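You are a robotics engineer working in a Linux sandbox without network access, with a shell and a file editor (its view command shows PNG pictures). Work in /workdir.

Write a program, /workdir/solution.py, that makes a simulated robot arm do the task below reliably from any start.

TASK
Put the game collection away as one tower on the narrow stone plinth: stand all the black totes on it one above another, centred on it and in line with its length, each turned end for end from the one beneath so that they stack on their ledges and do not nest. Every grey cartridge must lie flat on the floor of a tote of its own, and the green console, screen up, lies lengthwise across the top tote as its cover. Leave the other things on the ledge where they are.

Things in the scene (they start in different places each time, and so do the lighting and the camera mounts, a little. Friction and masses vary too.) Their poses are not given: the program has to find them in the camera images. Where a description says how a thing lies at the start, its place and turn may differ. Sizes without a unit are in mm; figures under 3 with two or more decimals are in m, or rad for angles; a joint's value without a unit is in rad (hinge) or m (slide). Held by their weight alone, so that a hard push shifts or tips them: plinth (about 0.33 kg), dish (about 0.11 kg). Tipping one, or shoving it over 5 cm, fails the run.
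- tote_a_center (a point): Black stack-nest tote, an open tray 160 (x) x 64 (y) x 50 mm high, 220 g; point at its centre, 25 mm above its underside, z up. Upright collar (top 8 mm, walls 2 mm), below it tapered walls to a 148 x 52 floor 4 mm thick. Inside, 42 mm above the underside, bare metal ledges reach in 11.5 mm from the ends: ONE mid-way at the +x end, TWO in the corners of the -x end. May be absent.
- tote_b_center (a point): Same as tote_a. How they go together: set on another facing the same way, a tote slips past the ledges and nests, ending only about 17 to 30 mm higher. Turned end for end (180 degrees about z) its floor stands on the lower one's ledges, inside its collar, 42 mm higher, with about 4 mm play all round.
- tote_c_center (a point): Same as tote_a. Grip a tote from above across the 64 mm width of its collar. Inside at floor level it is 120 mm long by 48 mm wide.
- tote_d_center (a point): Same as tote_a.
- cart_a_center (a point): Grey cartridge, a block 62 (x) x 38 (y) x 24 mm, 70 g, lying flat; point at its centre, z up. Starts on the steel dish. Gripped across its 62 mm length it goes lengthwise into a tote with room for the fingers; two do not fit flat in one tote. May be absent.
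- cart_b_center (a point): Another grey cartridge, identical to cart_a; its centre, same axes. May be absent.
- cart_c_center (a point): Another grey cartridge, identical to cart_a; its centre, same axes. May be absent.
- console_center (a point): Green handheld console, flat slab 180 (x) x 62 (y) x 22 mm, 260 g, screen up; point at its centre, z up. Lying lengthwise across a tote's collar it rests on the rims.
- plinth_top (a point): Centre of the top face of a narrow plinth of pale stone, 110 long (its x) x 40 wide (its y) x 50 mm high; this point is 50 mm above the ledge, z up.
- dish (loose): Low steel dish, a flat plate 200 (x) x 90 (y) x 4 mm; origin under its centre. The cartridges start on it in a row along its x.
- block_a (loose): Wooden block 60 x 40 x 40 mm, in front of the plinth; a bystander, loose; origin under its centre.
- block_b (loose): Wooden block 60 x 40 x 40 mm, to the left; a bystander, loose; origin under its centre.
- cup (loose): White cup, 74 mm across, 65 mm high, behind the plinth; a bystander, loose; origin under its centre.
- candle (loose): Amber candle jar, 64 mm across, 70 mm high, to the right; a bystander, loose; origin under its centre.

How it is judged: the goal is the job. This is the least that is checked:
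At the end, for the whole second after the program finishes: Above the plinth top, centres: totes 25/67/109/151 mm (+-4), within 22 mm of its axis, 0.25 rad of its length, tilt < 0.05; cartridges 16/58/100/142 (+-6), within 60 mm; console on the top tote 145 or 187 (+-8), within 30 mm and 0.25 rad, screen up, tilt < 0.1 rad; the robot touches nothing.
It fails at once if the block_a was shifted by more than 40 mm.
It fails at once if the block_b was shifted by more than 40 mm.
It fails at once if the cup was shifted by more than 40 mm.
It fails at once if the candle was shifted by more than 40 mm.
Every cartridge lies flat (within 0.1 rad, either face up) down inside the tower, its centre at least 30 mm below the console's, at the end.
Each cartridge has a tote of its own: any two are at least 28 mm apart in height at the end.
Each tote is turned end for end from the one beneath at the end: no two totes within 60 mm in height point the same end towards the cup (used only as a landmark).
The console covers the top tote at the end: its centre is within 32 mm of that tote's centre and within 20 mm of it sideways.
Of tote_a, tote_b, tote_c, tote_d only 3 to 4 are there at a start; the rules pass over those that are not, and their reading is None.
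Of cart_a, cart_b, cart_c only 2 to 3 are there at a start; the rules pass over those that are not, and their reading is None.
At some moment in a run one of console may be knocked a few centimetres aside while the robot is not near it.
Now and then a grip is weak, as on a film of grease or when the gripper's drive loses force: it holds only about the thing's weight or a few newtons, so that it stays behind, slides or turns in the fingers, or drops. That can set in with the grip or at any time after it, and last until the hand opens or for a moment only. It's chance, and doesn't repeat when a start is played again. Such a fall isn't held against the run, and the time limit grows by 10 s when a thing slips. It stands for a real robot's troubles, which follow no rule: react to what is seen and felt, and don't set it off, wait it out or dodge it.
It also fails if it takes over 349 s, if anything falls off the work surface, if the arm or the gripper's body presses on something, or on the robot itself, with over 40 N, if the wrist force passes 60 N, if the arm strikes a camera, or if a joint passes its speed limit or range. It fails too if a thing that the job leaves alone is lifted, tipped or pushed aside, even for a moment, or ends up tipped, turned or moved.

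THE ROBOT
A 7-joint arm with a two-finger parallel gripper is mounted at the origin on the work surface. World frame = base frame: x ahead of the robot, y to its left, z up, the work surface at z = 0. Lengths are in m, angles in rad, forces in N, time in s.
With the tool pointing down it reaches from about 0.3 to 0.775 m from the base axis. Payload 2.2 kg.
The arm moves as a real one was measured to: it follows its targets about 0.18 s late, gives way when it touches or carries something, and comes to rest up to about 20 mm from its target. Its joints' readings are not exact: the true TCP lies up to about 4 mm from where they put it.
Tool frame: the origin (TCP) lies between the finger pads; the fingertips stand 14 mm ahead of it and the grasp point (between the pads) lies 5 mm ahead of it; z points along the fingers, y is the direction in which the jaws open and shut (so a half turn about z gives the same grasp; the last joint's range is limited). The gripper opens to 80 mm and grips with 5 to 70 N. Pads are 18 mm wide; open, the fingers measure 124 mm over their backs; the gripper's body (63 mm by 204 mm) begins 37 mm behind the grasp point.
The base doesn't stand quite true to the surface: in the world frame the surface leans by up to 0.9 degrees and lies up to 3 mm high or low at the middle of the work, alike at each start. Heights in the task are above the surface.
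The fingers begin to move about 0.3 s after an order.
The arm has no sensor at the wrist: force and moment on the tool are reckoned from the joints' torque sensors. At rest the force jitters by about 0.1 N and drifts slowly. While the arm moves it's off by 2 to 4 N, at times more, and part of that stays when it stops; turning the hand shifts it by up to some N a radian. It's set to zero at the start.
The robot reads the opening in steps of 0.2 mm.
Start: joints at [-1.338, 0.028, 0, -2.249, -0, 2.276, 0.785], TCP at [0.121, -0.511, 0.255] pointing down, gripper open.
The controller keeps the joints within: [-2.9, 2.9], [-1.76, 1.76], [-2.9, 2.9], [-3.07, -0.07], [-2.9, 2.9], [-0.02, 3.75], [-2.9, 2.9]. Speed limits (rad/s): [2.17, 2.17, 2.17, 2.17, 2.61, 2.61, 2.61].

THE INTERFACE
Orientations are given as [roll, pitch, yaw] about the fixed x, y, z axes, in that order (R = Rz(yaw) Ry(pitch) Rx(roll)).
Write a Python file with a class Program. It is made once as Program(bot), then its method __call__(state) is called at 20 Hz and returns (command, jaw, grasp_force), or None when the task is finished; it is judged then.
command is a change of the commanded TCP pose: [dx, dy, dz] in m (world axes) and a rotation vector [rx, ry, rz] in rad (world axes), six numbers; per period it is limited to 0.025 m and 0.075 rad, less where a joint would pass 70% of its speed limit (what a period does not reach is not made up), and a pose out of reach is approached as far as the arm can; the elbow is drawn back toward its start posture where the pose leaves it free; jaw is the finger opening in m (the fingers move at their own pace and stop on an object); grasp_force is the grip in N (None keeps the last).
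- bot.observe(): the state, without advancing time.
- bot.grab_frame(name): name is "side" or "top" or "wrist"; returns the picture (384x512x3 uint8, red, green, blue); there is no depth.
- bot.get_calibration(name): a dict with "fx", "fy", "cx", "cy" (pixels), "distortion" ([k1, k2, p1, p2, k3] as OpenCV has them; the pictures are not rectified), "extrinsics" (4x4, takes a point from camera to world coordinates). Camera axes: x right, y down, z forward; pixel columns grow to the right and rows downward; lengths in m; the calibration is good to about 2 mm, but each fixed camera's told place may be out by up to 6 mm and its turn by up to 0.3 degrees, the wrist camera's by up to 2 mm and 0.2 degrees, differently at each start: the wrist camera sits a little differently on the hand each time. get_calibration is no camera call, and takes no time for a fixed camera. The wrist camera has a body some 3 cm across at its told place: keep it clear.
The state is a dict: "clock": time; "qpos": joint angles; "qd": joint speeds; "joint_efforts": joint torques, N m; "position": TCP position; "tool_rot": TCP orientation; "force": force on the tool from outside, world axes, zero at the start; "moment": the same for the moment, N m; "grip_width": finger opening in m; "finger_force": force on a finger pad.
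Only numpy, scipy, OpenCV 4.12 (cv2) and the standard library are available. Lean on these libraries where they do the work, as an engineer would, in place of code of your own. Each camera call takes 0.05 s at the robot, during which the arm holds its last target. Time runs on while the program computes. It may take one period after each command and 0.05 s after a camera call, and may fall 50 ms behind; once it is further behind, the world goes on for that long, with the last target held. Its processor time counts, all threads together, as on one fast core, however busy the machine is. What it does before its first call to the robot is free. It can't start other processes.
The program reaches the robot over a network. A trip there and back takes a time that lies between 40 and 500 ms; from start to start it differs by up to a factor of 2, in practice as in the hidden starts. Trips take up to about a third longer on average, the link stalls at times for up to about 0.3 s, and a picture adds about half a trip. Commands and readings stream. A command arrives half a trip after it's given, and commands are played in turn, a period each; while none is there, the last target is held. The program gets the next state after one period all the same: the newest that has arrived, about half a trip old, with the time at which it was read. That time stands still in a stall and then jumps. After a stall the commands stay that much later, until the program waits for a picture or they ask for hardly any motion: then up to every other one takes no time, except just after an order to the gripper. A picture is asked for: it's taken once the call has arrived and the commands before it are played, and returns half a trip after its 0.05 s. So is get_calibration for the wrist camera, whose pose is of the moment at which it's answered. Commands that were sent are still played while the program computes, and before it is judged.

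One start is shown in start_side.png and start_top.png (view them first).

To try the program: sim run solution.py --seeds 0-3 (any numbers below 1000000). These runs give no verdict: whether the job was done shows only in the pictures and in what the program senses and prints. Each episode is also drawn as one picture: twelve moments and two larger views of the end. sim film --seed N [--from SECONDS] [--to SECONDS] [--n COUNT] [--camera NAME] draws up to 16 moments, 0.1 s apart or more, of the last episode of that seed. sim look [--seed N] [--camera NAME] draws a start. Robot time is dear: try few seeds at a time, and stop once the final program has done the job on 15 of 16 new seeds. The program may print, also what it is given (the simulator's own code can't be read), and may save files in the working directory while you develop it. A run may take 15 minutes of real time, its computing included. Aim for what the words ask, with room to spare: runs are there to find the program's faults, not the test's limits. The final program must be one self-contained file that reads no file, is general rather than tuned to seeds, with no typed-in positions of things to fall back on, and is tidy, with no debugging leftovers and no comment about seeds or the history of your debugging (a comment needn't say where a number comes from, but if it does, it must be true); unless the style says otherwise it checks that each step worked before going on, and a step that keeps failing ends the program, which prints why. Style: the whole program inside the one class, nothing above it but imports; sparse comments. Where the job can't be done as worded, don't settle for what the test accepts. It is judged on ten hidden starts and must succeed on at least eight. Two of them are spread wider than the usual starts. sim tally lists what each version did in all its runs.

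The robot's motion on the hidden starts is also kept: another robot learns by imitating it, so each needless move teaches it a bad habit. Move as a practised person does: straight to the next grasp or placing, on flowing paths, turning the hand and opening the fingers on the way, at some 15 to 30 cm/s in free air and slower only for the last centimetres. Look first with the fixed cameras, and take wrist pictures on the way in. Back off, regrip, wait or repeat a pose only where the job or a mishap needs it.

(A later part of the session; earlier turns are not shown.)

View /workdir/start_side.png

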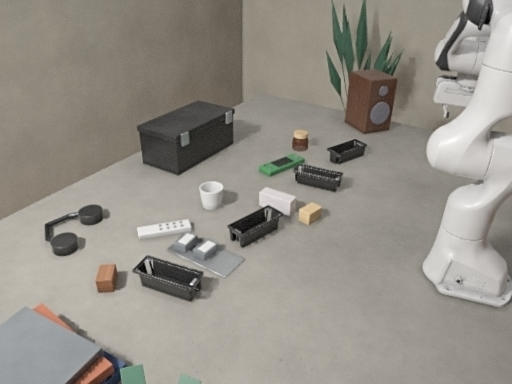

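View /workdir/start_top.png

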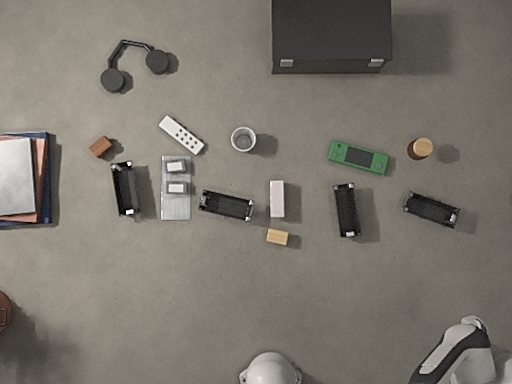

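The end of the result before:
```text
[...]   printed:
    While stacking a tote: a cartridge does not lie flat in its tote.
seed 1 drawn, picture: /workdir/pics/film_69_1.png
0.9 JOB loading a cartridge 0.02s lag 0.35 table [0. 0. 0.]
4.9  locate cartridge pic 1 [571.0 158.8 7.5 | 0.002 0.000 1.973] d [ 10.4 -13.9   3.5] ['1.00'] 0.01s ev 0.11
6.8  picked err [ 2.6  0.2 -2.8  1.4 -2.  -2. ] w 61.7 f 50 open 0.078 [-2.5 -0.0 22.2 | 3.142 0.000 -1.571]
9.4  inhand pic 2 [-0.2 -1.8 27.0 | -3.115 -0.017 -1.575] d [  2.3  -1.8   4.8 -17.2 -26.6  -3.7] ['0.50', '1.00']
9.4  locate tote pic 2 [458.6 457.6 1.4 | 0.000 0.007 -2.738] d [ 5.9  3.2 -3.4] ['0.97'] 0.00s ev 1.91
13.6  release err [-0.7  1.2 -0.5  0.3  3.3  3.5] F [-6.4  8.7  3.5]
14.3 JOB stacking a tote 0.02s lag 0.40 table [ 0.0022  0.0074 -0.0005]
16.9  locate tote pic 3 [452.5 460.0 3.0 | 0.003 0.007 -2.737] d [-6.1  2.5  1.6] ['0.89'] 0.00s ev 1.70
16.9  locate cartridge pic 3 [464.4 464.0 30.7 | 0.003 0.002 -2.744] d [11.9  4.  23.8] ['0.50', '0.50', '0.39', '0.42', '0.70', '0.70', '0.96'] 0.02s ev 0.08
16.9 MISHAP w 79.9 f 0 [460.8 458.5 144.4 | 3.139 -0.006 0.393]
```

View /tmp/a.png

View /tmp/b.png

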